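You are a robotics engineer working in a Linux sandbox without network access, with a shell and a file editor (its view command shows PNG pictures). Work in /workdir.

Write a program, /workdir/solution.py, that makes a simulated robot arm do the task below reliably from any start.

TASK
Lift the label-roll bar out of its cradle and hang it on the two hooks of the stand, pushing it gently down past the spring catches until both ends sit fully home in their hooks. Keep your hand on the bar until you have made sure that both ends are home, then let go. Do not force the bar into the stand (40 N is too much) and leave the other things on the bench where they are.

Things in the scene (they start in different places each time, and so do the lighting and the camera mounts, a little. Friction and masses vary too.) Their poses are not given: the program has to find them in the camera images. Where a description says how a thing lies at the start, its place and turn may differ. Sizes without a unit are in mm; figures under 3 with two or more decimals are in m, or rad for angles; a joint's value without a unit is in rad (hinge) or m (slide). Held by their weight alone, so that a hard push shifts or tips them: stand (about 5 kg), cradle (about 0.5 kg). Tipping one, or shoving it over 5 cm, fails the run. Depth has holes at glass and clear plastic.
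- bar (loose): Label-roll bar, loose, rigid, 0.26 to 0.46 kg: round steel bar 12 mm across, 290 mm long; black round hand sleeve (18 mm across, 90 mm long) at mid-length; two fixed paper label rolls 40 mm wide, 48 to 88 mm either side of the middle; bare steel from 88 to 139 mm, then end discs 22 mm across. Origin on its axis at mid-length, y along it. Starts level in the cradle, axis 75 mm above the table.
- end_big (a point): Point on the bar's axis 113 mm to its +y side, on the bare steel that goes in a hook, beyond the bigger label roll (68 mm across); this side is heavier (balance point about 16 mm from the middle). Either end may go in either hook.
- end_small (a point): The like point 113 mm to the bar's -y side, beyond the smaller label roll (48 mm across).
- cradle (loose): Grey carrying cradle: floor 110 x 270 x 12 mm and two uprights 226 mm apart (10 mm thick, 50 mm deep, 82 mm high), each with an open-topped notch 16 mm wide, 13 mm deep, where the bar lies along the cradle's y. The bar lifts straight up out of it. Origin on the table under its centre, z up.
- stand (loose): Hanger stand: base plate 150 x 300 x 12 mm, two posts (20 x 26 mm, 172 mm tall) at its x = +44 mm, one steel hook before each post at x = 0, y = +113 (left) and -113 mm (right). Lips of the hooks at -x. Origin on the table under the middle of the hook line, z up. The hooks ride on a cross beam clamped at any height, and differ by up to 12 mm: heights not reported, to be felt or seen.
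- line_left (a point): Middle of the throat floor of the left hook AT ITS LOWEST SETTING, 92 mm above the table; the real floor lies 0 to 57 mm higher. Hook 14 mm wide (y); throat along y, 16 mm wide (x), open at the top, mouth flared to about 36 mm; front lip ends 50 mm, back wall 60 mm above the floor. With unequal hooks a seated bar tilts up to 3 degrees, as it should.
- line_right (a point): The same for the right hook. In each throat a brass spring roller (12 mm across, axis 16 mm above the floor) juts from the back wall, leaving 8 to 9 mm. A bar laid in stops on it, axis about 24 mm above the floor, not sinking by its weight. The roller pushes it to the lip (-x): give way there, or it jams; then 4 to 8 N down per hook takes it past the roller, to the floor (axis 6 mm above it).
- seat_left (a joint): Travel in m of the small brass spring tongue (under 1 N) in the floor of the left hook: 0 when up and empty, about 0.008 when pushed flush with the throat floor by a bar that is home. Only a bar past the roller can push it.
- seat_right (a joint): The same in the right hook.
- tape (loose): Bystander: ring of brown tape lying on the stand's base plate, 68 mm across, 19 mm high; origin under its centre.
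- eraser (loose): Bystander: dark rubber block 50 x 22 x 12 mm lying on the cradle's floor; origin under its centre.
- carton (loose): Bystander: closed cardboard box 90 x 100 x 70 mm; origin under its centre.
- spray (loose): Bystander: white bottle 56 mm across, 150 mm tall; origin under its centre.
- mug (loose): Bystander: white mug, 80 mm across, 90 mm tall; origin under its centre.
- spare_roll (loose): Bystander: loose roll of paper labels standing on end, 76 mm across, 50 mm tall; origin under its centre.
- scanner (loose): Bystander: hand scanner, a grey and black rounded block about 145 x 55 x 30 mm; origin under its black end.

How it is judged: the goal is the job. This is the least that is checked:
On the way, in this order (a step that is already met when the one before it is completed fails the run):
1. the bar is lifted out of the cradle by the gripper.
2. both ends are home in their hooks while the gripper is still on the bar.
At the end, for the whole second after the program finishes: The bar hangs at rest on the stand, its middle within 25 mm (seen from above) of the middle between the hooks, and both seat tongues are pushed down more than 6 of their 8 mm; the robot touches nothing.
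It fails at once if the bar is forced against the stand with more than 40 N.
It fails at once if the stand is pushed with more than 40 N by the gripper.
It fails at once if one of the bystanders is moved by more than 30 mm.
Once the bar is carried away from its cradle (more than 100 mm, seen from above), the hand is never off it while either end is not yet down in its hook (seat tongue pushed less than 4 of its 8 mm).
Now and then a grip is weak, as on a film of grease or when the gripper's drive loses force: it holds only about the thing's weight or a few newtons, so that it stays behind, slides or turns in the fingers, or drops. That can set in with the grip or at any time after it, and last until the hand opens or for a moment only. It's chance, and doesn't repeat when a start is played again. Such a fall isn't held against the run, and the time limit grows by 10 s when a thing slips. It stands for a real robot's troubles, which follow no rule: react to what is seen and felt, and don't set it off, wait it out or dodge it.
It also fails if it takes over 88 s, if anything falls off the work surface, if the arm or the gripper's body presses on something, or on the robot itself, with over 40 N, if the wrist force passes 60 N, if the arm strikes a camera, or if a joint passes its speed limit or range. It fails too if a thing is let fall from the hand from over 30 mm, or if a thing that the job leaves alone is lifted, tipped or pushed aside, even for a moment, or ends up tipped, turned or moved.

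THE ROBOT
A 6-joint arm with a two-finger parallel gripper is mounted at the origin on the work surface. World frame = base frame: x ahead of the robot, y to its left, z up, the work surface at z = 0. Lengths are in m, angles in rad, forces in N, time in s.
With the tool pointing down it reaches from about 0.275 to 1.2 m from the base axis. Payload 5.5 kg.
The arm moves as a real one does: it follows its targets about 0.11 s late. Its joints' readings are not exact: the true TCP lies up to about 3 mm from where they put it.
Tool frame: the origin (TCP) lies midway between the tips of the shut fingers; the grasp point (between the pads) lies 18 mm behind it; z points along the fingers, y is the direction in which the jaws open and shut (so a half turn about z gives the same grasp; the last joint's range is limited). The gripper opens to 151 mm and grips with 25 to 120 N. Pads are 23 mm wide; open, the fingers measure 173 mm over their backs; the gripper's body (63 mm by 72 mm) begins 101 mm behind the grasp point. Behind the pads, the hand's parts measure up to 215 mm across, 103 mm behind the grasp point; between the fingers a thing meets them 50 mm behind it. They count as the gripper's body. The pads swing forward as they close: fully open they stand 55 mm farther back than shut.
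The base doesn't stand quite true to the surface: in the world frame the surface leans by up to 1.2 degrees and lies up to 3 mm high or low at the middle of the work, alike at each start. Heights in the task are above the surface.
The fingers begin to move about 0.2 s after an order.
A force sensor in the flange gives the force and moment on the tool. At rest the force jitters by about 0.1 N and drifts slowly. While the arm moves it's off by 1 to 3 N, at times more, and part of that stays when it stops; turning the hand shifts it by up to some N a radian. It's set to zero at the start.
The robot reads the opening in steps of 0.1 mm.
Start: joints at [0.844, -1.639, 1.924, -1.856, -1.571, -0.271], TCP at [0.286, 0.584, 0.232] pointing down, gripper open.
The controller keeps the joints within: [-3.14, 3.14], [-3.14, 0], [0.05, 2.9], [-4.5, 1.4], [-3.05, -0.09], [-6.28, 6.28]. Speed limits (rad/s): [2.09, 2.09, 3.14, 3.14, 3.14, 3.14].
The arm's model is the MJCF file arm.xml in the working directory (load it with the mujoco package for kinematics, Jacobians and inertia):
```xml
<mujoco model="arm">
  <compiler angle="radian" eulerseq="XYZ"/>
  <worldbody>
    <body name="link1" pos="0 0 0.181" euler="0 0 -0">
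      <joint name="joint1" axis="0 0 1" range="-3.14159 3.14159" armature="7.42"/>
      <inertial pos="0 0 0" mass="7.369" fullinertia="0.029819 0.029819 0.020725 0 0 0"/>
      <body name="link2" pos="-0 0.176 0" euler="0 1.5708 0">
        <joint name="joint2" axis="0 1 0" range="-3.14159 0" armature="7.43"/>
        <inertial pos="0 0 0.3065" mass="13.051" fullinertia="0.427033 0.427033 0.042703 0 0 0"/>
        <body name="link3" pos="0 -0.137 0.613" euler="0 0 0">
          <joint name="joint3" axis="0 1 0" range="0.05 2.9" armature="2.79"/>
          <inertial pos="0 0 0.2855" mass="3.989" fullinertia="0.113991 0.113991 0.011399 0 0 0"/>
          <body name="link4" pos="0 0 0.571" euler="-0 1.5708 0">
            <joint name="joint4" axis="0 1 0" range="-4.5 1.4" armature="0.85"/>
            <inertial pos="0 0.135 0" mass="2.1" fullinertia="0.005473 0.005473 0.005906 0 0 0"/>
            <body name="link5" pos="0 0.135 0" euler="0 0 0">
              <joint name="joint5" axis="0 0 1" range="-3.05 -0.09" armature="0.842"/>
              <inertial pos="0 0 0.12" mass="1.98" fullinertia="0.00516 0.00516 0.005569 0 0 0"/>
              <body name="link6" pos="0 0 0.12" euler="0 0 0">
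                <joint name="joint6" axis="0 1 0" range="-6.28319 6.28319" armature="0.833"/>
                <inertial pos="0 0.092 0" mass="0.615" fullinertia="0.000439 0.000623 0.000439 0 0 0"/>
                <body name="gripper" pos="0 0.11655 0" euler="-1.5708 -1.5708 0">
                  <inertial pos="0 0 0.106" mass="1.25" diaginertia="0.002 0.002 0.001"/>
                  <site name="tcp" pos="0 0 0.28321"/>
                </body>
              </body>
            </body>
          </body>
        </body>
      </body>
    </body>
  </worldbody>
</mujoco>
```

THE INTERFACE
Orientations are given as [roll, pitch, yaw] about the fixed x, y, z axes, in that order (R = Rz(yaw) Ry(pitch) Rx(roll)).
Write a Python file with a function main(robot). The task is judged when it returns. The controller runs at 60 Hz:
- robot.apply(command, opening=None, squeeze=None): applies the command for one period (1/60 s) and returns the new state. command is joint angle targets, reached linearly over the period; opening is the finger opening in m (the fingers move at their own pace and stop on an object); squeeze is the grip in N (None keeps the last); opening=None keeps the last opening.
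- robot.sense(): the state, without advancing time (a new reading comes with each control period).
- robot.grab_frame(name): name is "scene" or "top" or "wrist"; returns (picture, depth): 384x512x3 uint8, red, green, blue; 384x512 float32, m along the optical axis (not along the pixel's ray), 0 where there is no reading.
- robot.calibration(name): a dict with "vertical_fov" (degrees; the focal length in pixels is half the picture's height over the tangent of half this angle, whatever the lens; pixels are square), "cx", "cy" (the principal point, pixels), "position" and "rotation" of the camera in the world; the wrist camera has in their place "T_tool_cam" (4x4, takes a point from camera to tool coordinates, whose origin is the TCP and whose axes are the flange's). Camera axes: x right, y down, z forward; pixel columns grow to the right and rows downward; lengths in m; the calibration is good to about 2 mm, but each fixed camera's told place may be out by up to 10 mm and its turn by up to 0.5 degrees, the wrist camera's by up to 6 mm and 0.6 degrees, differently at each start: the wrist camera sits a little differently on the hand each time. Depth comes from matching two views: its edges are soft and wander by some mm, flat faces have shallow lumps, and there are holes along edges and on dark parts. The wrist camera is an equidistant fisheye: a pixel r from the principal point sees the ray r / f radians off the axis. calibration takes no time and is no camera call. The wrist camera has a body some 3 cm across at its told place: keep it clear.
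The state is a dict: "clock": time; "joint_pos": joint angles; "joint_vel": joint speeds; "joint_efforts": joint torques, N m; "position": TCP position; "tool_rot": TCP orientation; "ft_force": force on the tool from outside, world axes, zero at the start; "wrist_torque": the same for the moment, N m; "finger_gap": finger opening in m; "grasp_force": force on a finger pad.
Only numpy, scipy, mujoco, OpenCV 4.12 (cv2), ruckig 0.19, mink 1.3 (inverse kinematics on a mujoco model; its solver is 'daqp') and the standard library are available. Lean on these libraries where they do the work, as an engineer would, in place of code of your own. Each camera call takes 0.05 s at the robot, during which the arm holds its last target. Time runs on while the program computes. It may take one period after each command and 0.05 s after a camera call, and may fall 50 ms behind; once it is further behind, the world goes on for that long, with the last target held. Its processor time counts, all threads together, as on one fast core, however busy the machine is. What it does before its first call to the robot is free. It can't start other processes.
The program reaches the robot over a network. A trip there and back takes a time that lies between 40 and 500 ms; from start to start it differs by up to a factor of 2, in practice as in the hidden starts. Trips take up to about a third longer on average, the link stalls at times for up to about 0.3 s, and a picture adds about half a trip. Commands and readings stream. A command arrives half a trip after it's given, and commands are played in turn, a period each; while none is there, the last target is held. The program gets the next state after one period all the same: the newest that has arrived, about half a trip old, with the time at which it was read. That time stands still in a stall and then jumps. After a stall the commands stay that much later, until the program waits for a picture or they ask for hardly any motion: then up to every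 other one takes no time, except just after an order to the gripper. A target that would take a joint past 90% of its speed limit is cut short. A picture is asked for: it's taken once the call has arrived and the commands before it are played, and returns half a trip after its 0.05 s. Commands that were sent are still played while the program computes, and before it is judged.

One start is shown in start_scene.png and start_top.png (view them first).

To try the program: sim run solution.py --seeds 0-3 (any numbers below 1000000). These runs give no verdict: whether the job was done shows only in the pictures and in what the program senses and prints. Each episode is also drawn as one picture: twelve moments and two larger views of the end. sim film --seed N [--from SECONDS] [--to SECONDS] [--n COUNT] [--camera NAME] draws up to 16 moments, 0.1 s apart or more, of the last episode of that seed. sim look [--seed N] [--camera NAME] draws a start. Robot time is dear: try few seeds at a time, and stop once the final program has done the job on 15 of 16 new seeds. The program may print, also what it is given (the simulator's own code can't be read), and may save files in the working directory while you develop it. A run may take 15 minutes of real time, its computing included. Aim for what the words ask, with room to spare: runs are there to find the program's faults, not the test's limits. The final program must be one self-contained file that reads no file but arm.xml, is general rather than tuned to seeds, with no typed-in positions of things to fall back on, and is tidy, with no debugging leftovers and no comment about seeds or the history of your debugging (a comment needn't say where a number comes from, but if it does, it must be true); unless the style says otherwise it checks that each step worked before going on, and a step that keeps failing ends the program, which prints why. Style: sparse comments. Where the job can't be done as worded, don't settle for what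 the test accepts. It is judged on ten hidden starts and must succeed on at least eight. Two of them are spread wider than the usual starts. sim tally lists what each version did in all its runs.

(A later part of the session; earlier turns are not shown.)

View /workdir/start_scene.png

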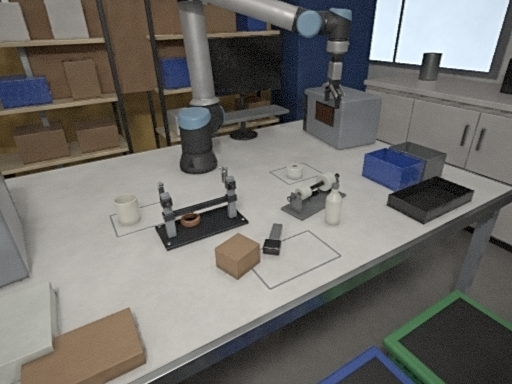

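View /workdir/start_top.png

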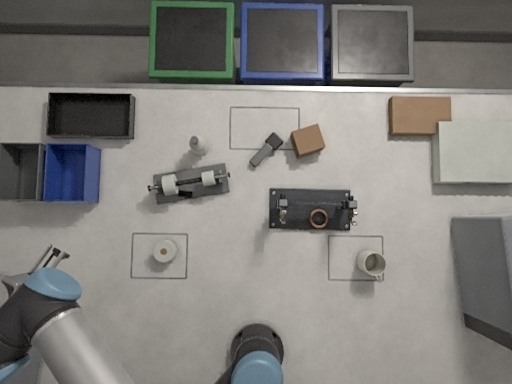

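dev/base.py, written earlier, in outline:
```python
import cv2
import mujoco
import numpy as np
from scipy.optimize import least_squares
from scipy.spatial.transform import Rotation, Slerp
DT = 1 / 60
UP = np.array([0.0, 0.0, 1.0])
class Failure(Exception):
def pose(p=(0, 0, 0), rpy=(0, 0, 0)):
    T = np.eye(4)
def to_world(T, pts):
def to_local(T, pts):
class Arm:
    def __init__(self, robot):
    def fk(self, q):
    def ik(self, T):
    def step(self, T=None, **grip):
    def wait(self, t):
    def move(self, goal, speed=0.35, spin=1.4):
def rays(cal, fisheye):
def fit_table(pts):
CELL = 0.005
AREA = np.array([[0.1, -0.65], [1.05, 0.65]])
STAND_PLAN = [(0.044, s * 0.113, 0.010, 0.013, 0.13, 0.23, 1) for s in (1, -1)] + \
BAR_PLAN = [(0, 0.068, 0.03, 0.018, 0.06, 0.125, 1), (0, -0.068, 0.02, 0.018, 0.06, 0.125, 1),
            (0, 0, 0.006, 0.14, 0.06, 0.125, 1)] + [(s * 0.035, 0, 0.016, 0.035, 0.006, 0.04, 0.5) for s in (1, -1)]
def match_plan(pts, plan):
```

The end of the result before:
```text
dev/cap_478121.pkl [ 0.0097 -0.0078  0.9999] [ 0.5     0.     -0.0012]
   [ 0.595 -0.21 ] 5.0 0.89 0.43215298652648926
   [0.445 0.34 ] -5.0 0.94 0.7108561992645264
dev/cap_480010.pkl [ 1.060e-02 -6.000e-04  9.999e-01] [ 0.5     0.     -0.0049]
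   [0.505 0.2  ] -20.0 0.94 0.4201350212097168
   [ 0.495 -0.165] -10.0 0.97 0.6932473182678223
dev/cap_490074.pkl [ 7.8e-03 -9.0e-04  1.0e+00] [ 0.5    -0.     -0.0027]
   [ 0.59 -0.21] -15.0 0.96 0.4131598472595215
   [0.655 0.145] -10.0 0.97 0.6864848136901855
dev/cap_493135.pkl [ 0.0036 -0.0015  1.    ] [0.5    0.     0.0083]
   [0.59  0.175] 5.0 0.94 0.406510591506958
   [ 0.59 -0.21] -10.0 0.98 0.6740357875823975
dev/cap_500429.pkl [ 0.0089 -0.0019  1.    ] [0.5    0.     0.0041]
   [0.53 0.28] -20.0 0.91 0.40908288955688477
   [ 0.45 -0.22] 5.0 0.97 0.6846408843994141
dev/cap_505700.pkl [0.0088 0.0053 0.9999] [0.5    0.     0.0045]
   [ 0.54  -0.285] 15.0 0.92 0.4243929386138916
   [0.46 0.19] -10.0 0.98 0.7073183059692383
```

```bash
cd /workdir; time sim run dev/cap2.py --seeds 0-2; cat > dev/v2.py <<'E'
import numpy as np,pickle,glob,cv2
f=sorted(glob.glob('dev/w_*.pkl'))[0]
d=pickle.load(open(f,'rb'))
r=[np.vstack([im[...,::-1],cv2.applyColorMap(np.clip((z-.15)/.45*255,0,255).astype('u1'),cv2.COLORMAP_TURBO)]) for im,z,T in d['v']]
cv2.imwrite('dev/a.png',np.vstack([np.hstack(r[:4]),np.hstack(r[4:])]))
E
python3 dev/v2.py; ls pics
```

View /workdir/dev/a.png

```text
seed 0: ran (18.19 s, 0.78 s of it while the program computed)
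  peaks (forces smoothed over 0.04 s; joint_speed as a share of its limit): {'wrist_N': 5.86, 'joint_speed': 0.9}
  printed:
    3.4917 [-0.73  0.54 -0.51] [ 0.009  0.01  -0.005] [-0. -0. -0.] 0.05002
    5.4583 [-10.75  -7.59  -0.26] [-0.258  0.365 -0.04 ] [ 0. -0. -0.] 0.05002
    7.4333 [-1.09  0.25 -0.34] [-0.003  0.037  0.005] [0. 0. 0.] 0.05002
    9.4 [ 6.35 -9.39 -0.27] [-0.325 -0.2   -0.096] [-0.  0. -0.] 0.05002
    11.375 [ -2.86 -16.25  -1.25] [-0.556  0.105 -0.147] [ 0. -0.  0.] 0.05002
    13.5417 [ 5.3  -5.05 -0.18] [-0.17  -0.16  -0.062] [-0. -0. -0.] 0.05002
    15.5 [-5.39 -0.74  0.04] [-0.033  0.205  0.013] [-0.  0. -0.] 0.05002
    16.7917 [-4.97 -0.22 -0.48] [-0.015  0.183  0.004] [ 0. -0. -0.] 0.05002
seed 1: ran (19.58 s, 0.78 s of it while the program computed)
  peaks (forces smoothed over 0.04 s; joint_speed as a share of its limit): {'wrist_N': 2.45, 'joint_speed': 0.71}
  printed:
    4.6583 [ 1.59  2.92 -0.57] [-0.002  0.008 -0.017] [-0. -0.  0.] 0.05002
    6.6583 [-2.36 10.11 -0.29] [ 0.032  0.015 -0.156] [ 0.  0. -0.] 0.05002
    8.65 [2.33 2.98 0.11] [ 0.006  0.009 -0.025] [0. 0. 0.] 0.05002
    10.6417 [-4.2  -0.68  0.06] [-0.016  0.033 -0.024] [-0. -0.  0.] 0.05002
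    12.6 [-8.56  6.74  0.39] [ 0.013  0.066 -0.158] [ 0.  0. -0.] 0.05002
    14.9333 [-5.95  0.41 -0.11] [-0.007  0.041 -0.026] [0. 0. 0.] 0.05002
    16.9083 [0.85 2.03 0.01] [ 0.013 -0.012 -0.013] [-0.  0.  0.] 0.05002
    18.175 [1.47 2.4  0.68] [ 0.012 -0.008 -0.003] [-0.  0. -0.] 0.05002
seed 2: ran (18.43 s, 0.73 s of it while the program computed)
  peaks (forces smoothed over 0.04 s; joint_speed as a share of its limit): {'wrist_N': 3.12, 'joint_speed': 0.9}
  printed:
    3.7583 [0.67 0.75 0.33] [-0.013  0.006  0.017] [-0.  0. -0.] 0.05002
    5.7417 [-2.7   3.01  0.38] [-0.027 -0.013  0.037] [ 0. -0. -0.] 0.05002
    7.7333 [ 0.08  1.09 -0.07] [-0.022  0.006  0.018] [-0.  0.  0.] 0.05002
    9.8 [-1.21 -1.72 -0.07] [ 0.001 -0.006 -0.029] [0. 0. 0.] 0.05002
    11.7917 [-4.26  0.13  0.2 ] [-0.012 -0.035  0.001] [0. 0. 0.] 0.05002
    13.6667 [-2.11 -1.1   0.13] [ 0.002 -0.002 -0.028] [-0. -0.  0.] 0.05002
    15.6583 [-0.11  0.34  0.04] [-0.019  0.016  0.008] [-0. -0. -0.] 0.05002
    17.0083 [0.07 0.19 0.23] [-0.019  0.024 -0.007] [-0.  0. -0.] 0.05002
seed 0 drawn, picture: /workdir/pics/film_9_0.png
seed 1 drawn, picture: /workdir/pics/film_9_1.png
seed 2 drawn, picture: /workdir/pics/film_9_2.png
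3 run
film_9_0.png
film_9_1.png
film_9_2.png

real	0m26.926s
user	0m0.025s
sys	0m0.005s
```

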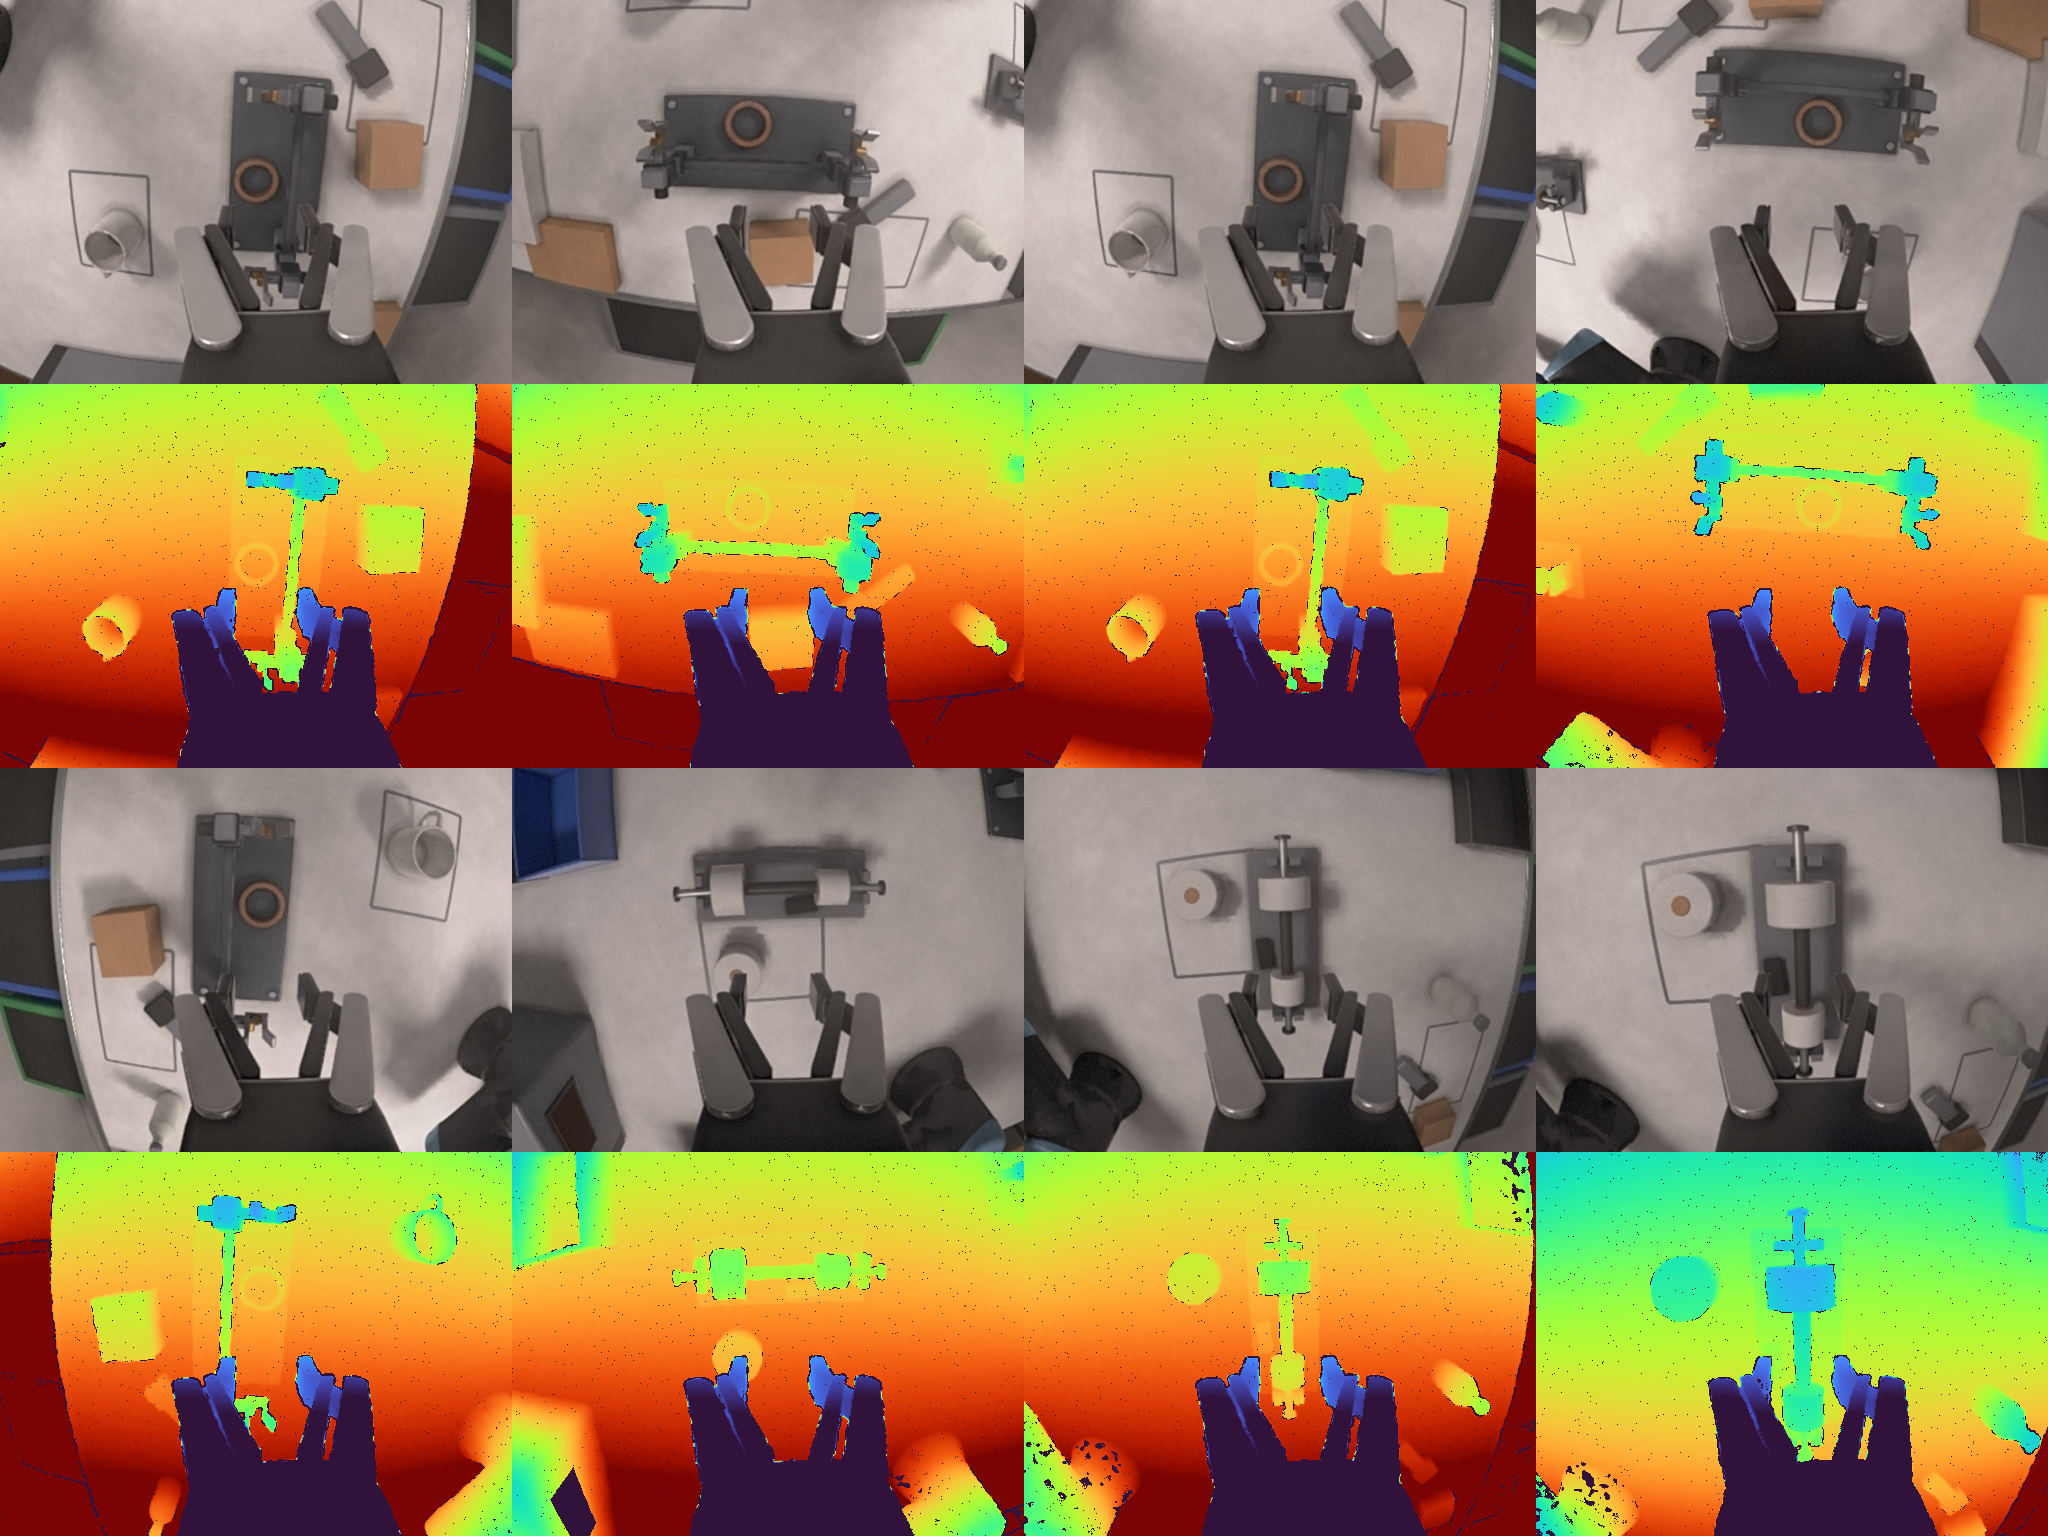

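```bash
cd /workdir; cat > dev/v3.py <<'E'
from base import *
import pickle,glob
rows=[]
for f in sorted(glob.glob('dev/w_*.pkl')):
    d=pickle.load(open(f,'rb')); R=rays(d['cal'],1); row=[]
    for i,(im,z,T) in enumerate(d['v']):
        m=z>.24
        P=to_world(T@d['cal']['T_tool_cam'],(R*z[...,None])[m]); C=im[m]
        F=d['S'] if i<5 else d['B']
        tb=fit_table(P[np.linalg.norm(P[:,:2]-F[:2,3],axis=1)<.3]); print(i,tb[:2,2].round(4),to_world(tb,np.r_[F[:2,3],0]).round(4))
        if i not in (0,1,3,4): continue
        L=to_local(d['S'],P); L[:,2]=to_local(tb,P)[:,2]
        sg=-1 if i==4 else 1
        k=(abs(L[:,1]-sg*.113)<.025)&(abs(L[:,0]-.02)<.06)&(L[:,2]>.07)
        img=np.full((600,480,3),255,'u1')
        for g in range(0,600,40): img[g]=220; img[:,g%480]=220
        for p,c in zip(L[k],C[k]): cv2.circle(img,(int((p[0]+.04)*4000),int((.22-p[2])*4000)),2,[int(x) for x in c[::-1]],-1)
        row.append(img)
    rows.append(np.hstack(row))
cv2.imwrite('dev/a.png',np.vstack(rows))
d=pickle.load(open(sorted(glob.glob('dev/w_*.pkl'))[0],'rb'))
cr=[d['v'][0][0][60:140,230:350],d['v'][1][0][115:195,290:410],d['v'][3][0][85:165,320:440],d['v'][4][0][220:300,180:300]]
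cr=[cv2.resize(cv2.convertScaleAbs(c[...,::-1],alpha=1.4),None,fx=6,fy=6,interpolation=cv2.INTER_CUBIC) for c in cr]
cv2.imwrite('dev/b.png',np.vstack([np.hstack(cr[:2]),np.hstack(cr[2:])]))
E
python3 dev/v3.py
```

View /workdir/dev/a.png

View /workdir/dev/b.png

```text
0 [0.0113 0.0087] [ 0.5899 -0.21    0.0043]
1 [0.0037 0.0088] [ 0.59   -0.21    0.0043]
2 [0.011  0.0088] [ 0.5899 -0.21    0.0043]
3 [0.0114 0.0017] [ 0.5899 -0.21    0.004 ]
4 [0.0044 0.0019] [ 0.59   -0.21    0.0044]
5 [ 0.0063 -0.0015] [0.445  0.34   0.0055]
6 [0.0078 0.0057] [0.445  0.34   0.0054]
7 [0.0077 0.0054] [0.445  0.34   0.0052]
0 [0.0011 0.0039] [0.595  0.175  0.0021]
1 [0.0049 0.0005] [0.595 0.175 0.002]
2 [0.001  0.0041] [0.595  0.175  0.0021]
3 [0.0047 0.0078] [0.595  0.175  0.0021]
4 [0.0082 0.0041] [0.595  0.175  0.0021]
5 [0.0089 0.0087] [ 0.59  -0.205  0.002]
6 [0.0042 0.0062] [ 0.59   -0.205   0.0021]
7 [0.0041 0.0061] [ 0.59   -0.205   0.0021]
0 [0.0142 0.0023] [0.5349 0.28   0.0078]
1 [0.0056 0.0136] [0.535  0.28   0.0075]
2 [0.0142 0.0022] [0.5349 0.28   0.0078]
3 [ 0.0028 -0.0069] [0.535  0.28   0.0079]
4 [-0.0059  0.0042] [0.535  0.28   0.0078]
5 [ 0.0127 -0.0046] [ 0.4499 -0.22    0.008 ]
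6 [0.0185 0.0084] [ 0.4499 -0.22    0.0084]
7 [0.0185 0.0086] [ 0.4499 -0.22    0.0078]
```

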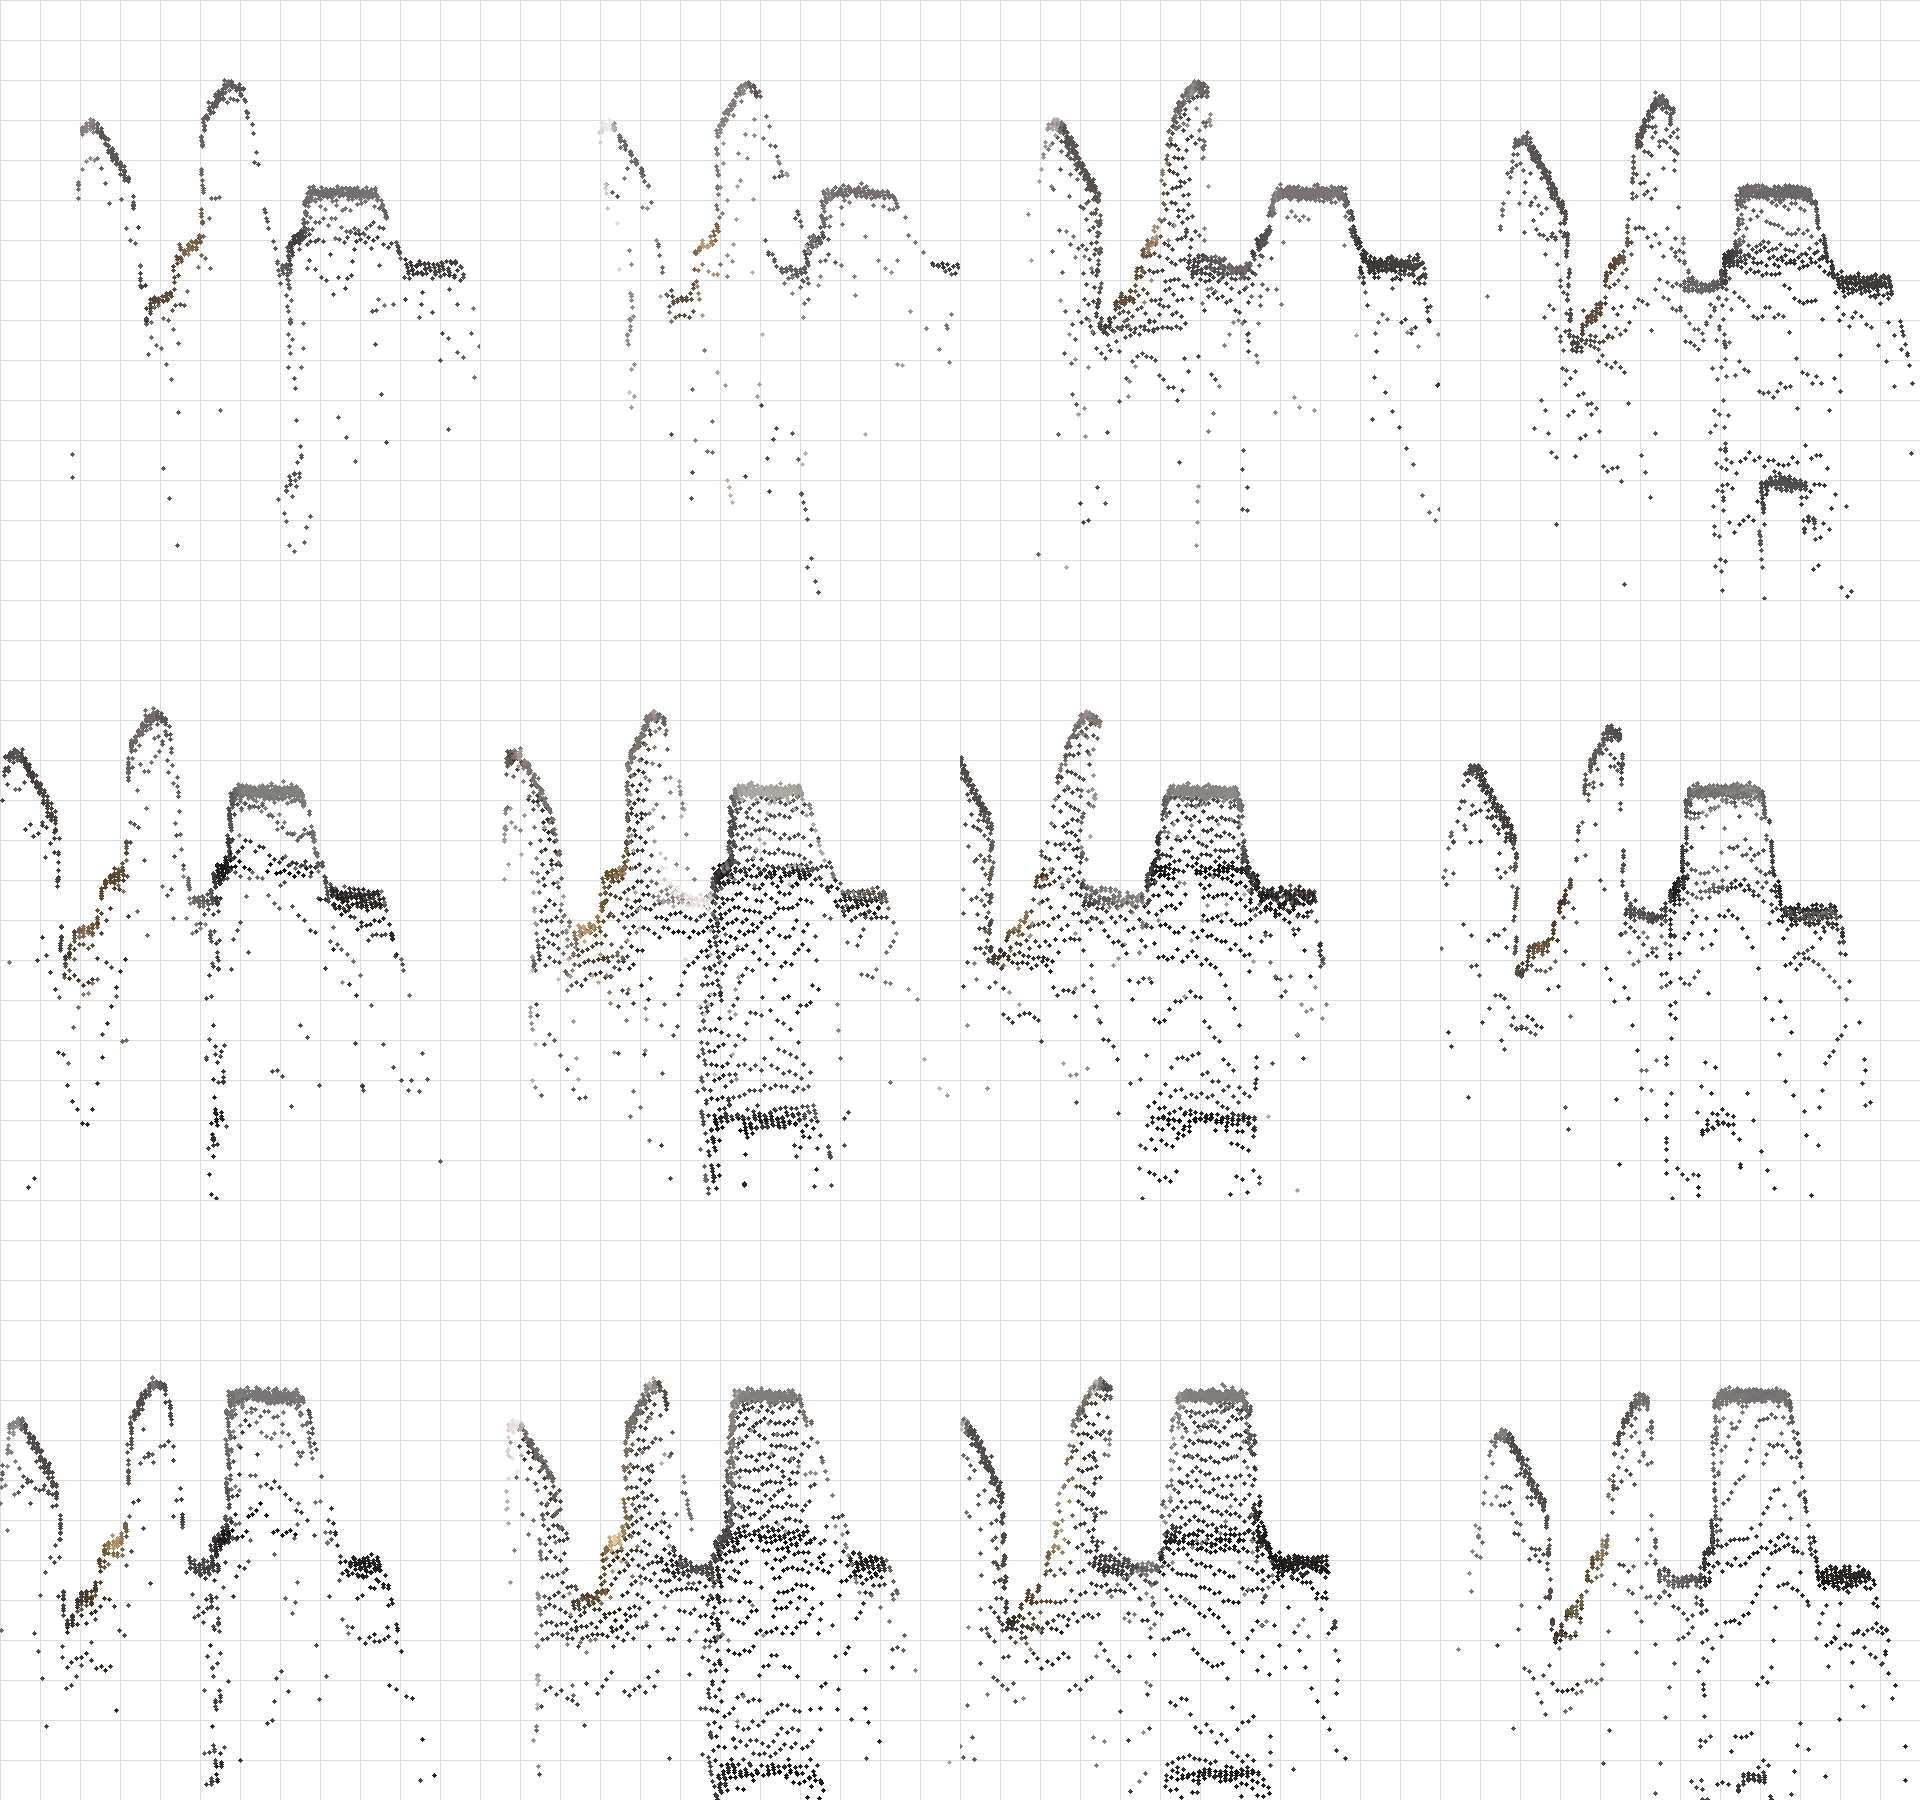

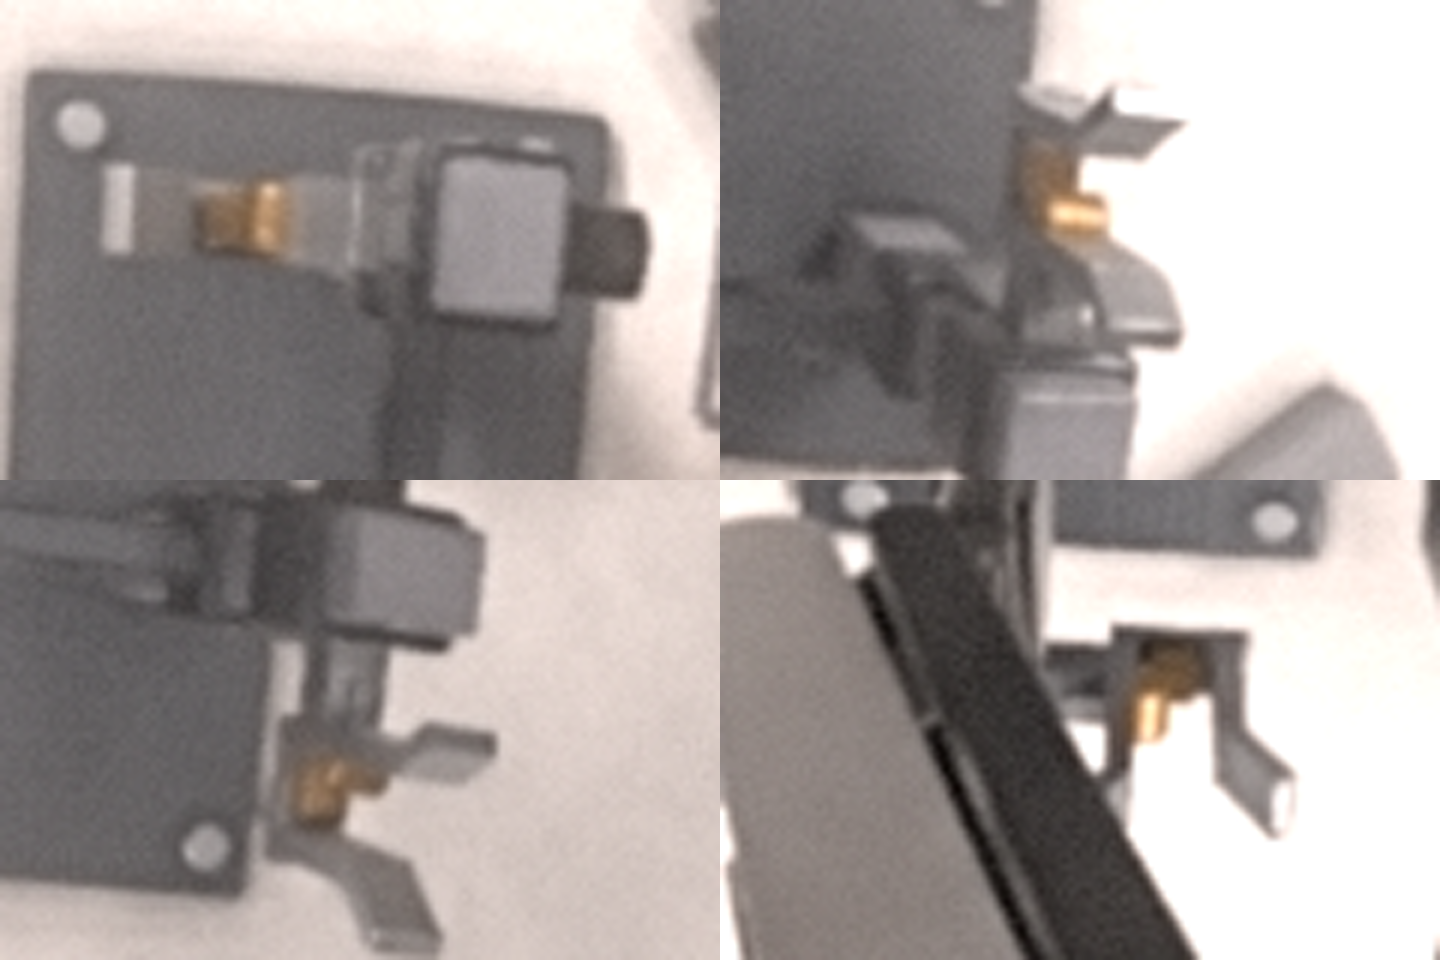

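```bash
cd /workdir; cat > dev/fine.py <<'E'
from base import *
HOOK_Y=.113
def smooth_points(depth, ray, step):
    k = np.ones((3, 3), np.uint8)
    spread = cv2.dilate(depth, k) - cv2.erode(np.where(depth > 0, depth, np.float32(9)), k)
    keep = (depth > 0) & (spread < step)
    return ray[keep] * depth[keep, None]

def fit_stand(pts, guess):
    local = to_local(guess, pts)
    posts = []
    for side in (1, -1):
        near = local[(np.abs(local[:, :2] - (0.044, side * HOOK_Y)) < 0.05).all(1)]
        top = near[np.abs(near[:, 2] - 0.172) < 0.002, :2]
        if len(top) < 80:
            raise Failure("post")
        at = top[(np.abs(top[:, None] - top) < (0.010, 0.013)).all(2).sum(1).argmax()]
        for _ in range(3):
            at = top[(np.abs(top - at) < (0.016, 0.019)).all(1)].mean(0)
        posts.append(at)
    dx, dy = posts[0] - posts[1]
    stand = guess @ pose((*np.mean(posts, 0), 0), (0, 0, np.arctan2(-dx, dy))) @ pose((-0.044, 0, 0))
    local = to_local(stand, pts)
    floors = []
    for side in (1, -1):
        hook = local[(np.abs(local[:, 1] - side * HOOK_Y) < 0.007) & (local[:, 2] > 0.12)& (local[:, 2] < 0.225)]
        tips = [np.percentile(hook[np.abs(hook[:, 0] - x) < 0.004, 2], 85) - rise for x, rise in ((-0.019, 0.0515), (0.015, 0.0615))]
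        tg=local[(np.abs(local[:, 1] - side * HOOK_Y) < 0.003)&(abs(local[:,0]+.003)<.002)&(local[:,2]>.08),2]
        floors.append(tips+[np.median(tg)-.008 if len(tg) else 0])
    return stand, np.array(floors), np.hypot(dx,dy)

BAR_PARTS = np.array([(0, 0.145, 0.006), (0, 0.045, 0.009), (0.068, 0.02, 0.034), (-0.068, 0.02, 0.024),
                      (0.142, 0.003, 0.011), (-0.142, 0.003, 0.011)])
def bar_distance(local):
    radial = np.hypot(local[:, 0], local[:, 2])[:, None] - BAR_PARTS[:, 2]
    axial = np.abs(local[:, 1, None] - BAR_PARTS[:, 0]) - BAR_PARTS[:, 1]
    return (np.hypot(radial.clip(0), axial.clip(0)) + np.maximum(radial, axial).clip(None, 0)).min(1)
def fit_bar(pts, bar, bands=(0.02, 0.008, 0.004)):
    for band in bands:
        local = to_local(bar, pts)
        local = local[(np.abs(local) < (0.06, 0.17, 0.06)).all(1)]
        local = local[np.abs(bar_distance(local)) < band]
        if len(local) < 30:
            return bar, 0
        some = local[::len(local) // 1200 + 1]
        shift = lambda v: pose(v[:3], (v[3], 0, v[4]))
        v = least_squares(lambda v: bar_distance(to_local(shift(v), some)), np.zeros(5), loss="cauchy", f_scale=band / 4, x_scale=[1, 1, 1, 10, 10], max_nfev=20).x
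        bar = bar @ shift(v)
    return bar, int((np.abs(bar_distance(to_local(shift(v), local))) < band / 2).sum())
if __name__=='__main__':
  import pickle,glob,time
  for f in sorted(glob.glob('dev/w_*.pkl')):
    d=pickle.load(open(f,'rb')); R=rays(d['cal'],1); print(f)
    for i,(im,z,T) in enumerate(d['v']):
        t=time.time()
        P=to_world(d['cal']['T_tool_cam'],smooth_points(z,R,.012)); P=to_world(T,P[P[:,2]>.01])
        F=d['S'] if i<5 else d['B']
        tb=fit_table(P[np.linalg.norm(P[:,:2]-F[:2,3],axis=1)<.3]); L=to_local(tb,P); G=pose((*F[:2,3],0),(0,0,yaw_of(F)))
        if i<5:
            try: S,h,sp=fit_stand(L,G); print(i,(S[:2,3]*1e3).round(1),np.degrees(yaw_of(S)).round(2),(h*1e3).round(1).tolist(),round(sp*1e3,1),round(time.time()-t,2))
            except Exception as e: print(i,e)
        else:
            B,n=fit_bar(L,G@pose((0,0,.075))); print(i,(B[:3,3]*1e3).round(1),np.degrees(B[:3,1]).round(2),n,round(time.time()-t,2))
E
python3 dev/fine.py
```

```text
dev/w_478121.pkl
0 index -1 is out of bounds for axis 0 with size 0
1 [ 597.1 -235.8] 1.84 [[137.5, 136.7, 136.7], [134.2, 132.6, 133.1]] 221.9 0.04
2 index -1 is out of bounds for axis 0 with size 0
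3 [ 588.1 -225.4] 1.68 [[137.5, 136.8, 136.5], [133.4, 132.1, 133.2]] 222.0 0.04
4 post
5 [445.4 332.5  74.7] [2.810e+00 5.723e+01 3.000e-02] 3472 0.07
6 [443.4 323.   74.8] [ 2.590e+00  5.724e+01 -2.000e-02] 3257 0.06
7 [443.4 323.7  74.7] [ 2.620e+00  5.724e+01 -2.000e-02] 5958 0.06
dev/w_493135.pkl
0 index -1 is out of bounds for axis 0 with size 0
1 [585.5 170.6] 6.42 [[130.1, 129.2, 128.9], [126.5, 124.9, 124.6]] 221.8 0.04
2 index -1 is out of bounds for axis 0 with size 0
3 [574.9 165.5] 6.4 [[129.4, 129.5, 129.6], [125.1, 124.7, 124.8]] 221.9 0.04
4 post
5 [ 571.5 -217.5   74.8] [ 1.087e+01  5.626e+01 -4.000e-02] 3202 0.07
6 [ 578.5 -221.6   74.8] [10.97 56.24 -0.12] 3046 0.07
7 [ 578.4 -221.9   74.9] [ 1.083e+01  5.626e+01 -3.000e-02] 4979 0.06
dev/w_500429.pkl
0 index -1 is out of bounds for axis 0 with size 0
1 [526.3 273.6] -17.33 [[112.8, 112.2, 112.2], [110.0, 108.6, 109.5]] 221.7 0.04
2 index -1 is out of bounds for axis 0 with size 0
3 [519.1 280.1] -17.39 [[113.3, 112.4, 111.9], [109.8, 108.1, 109.3]] 222.0 0.04
4 post
5 [ 436.1 -226.9   74.3] [-4.660e+00  5.711e+01 -4.000e-02] 3272 0.07
6 [ 439.8 -232.1   74.3] [-4.78e+00  5.71e+01 -2.00e-02] 3134 0.06
7 [ 441.  -232.1   74.3] [-4.71 57.1  -0.12] 5321 0.06
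```

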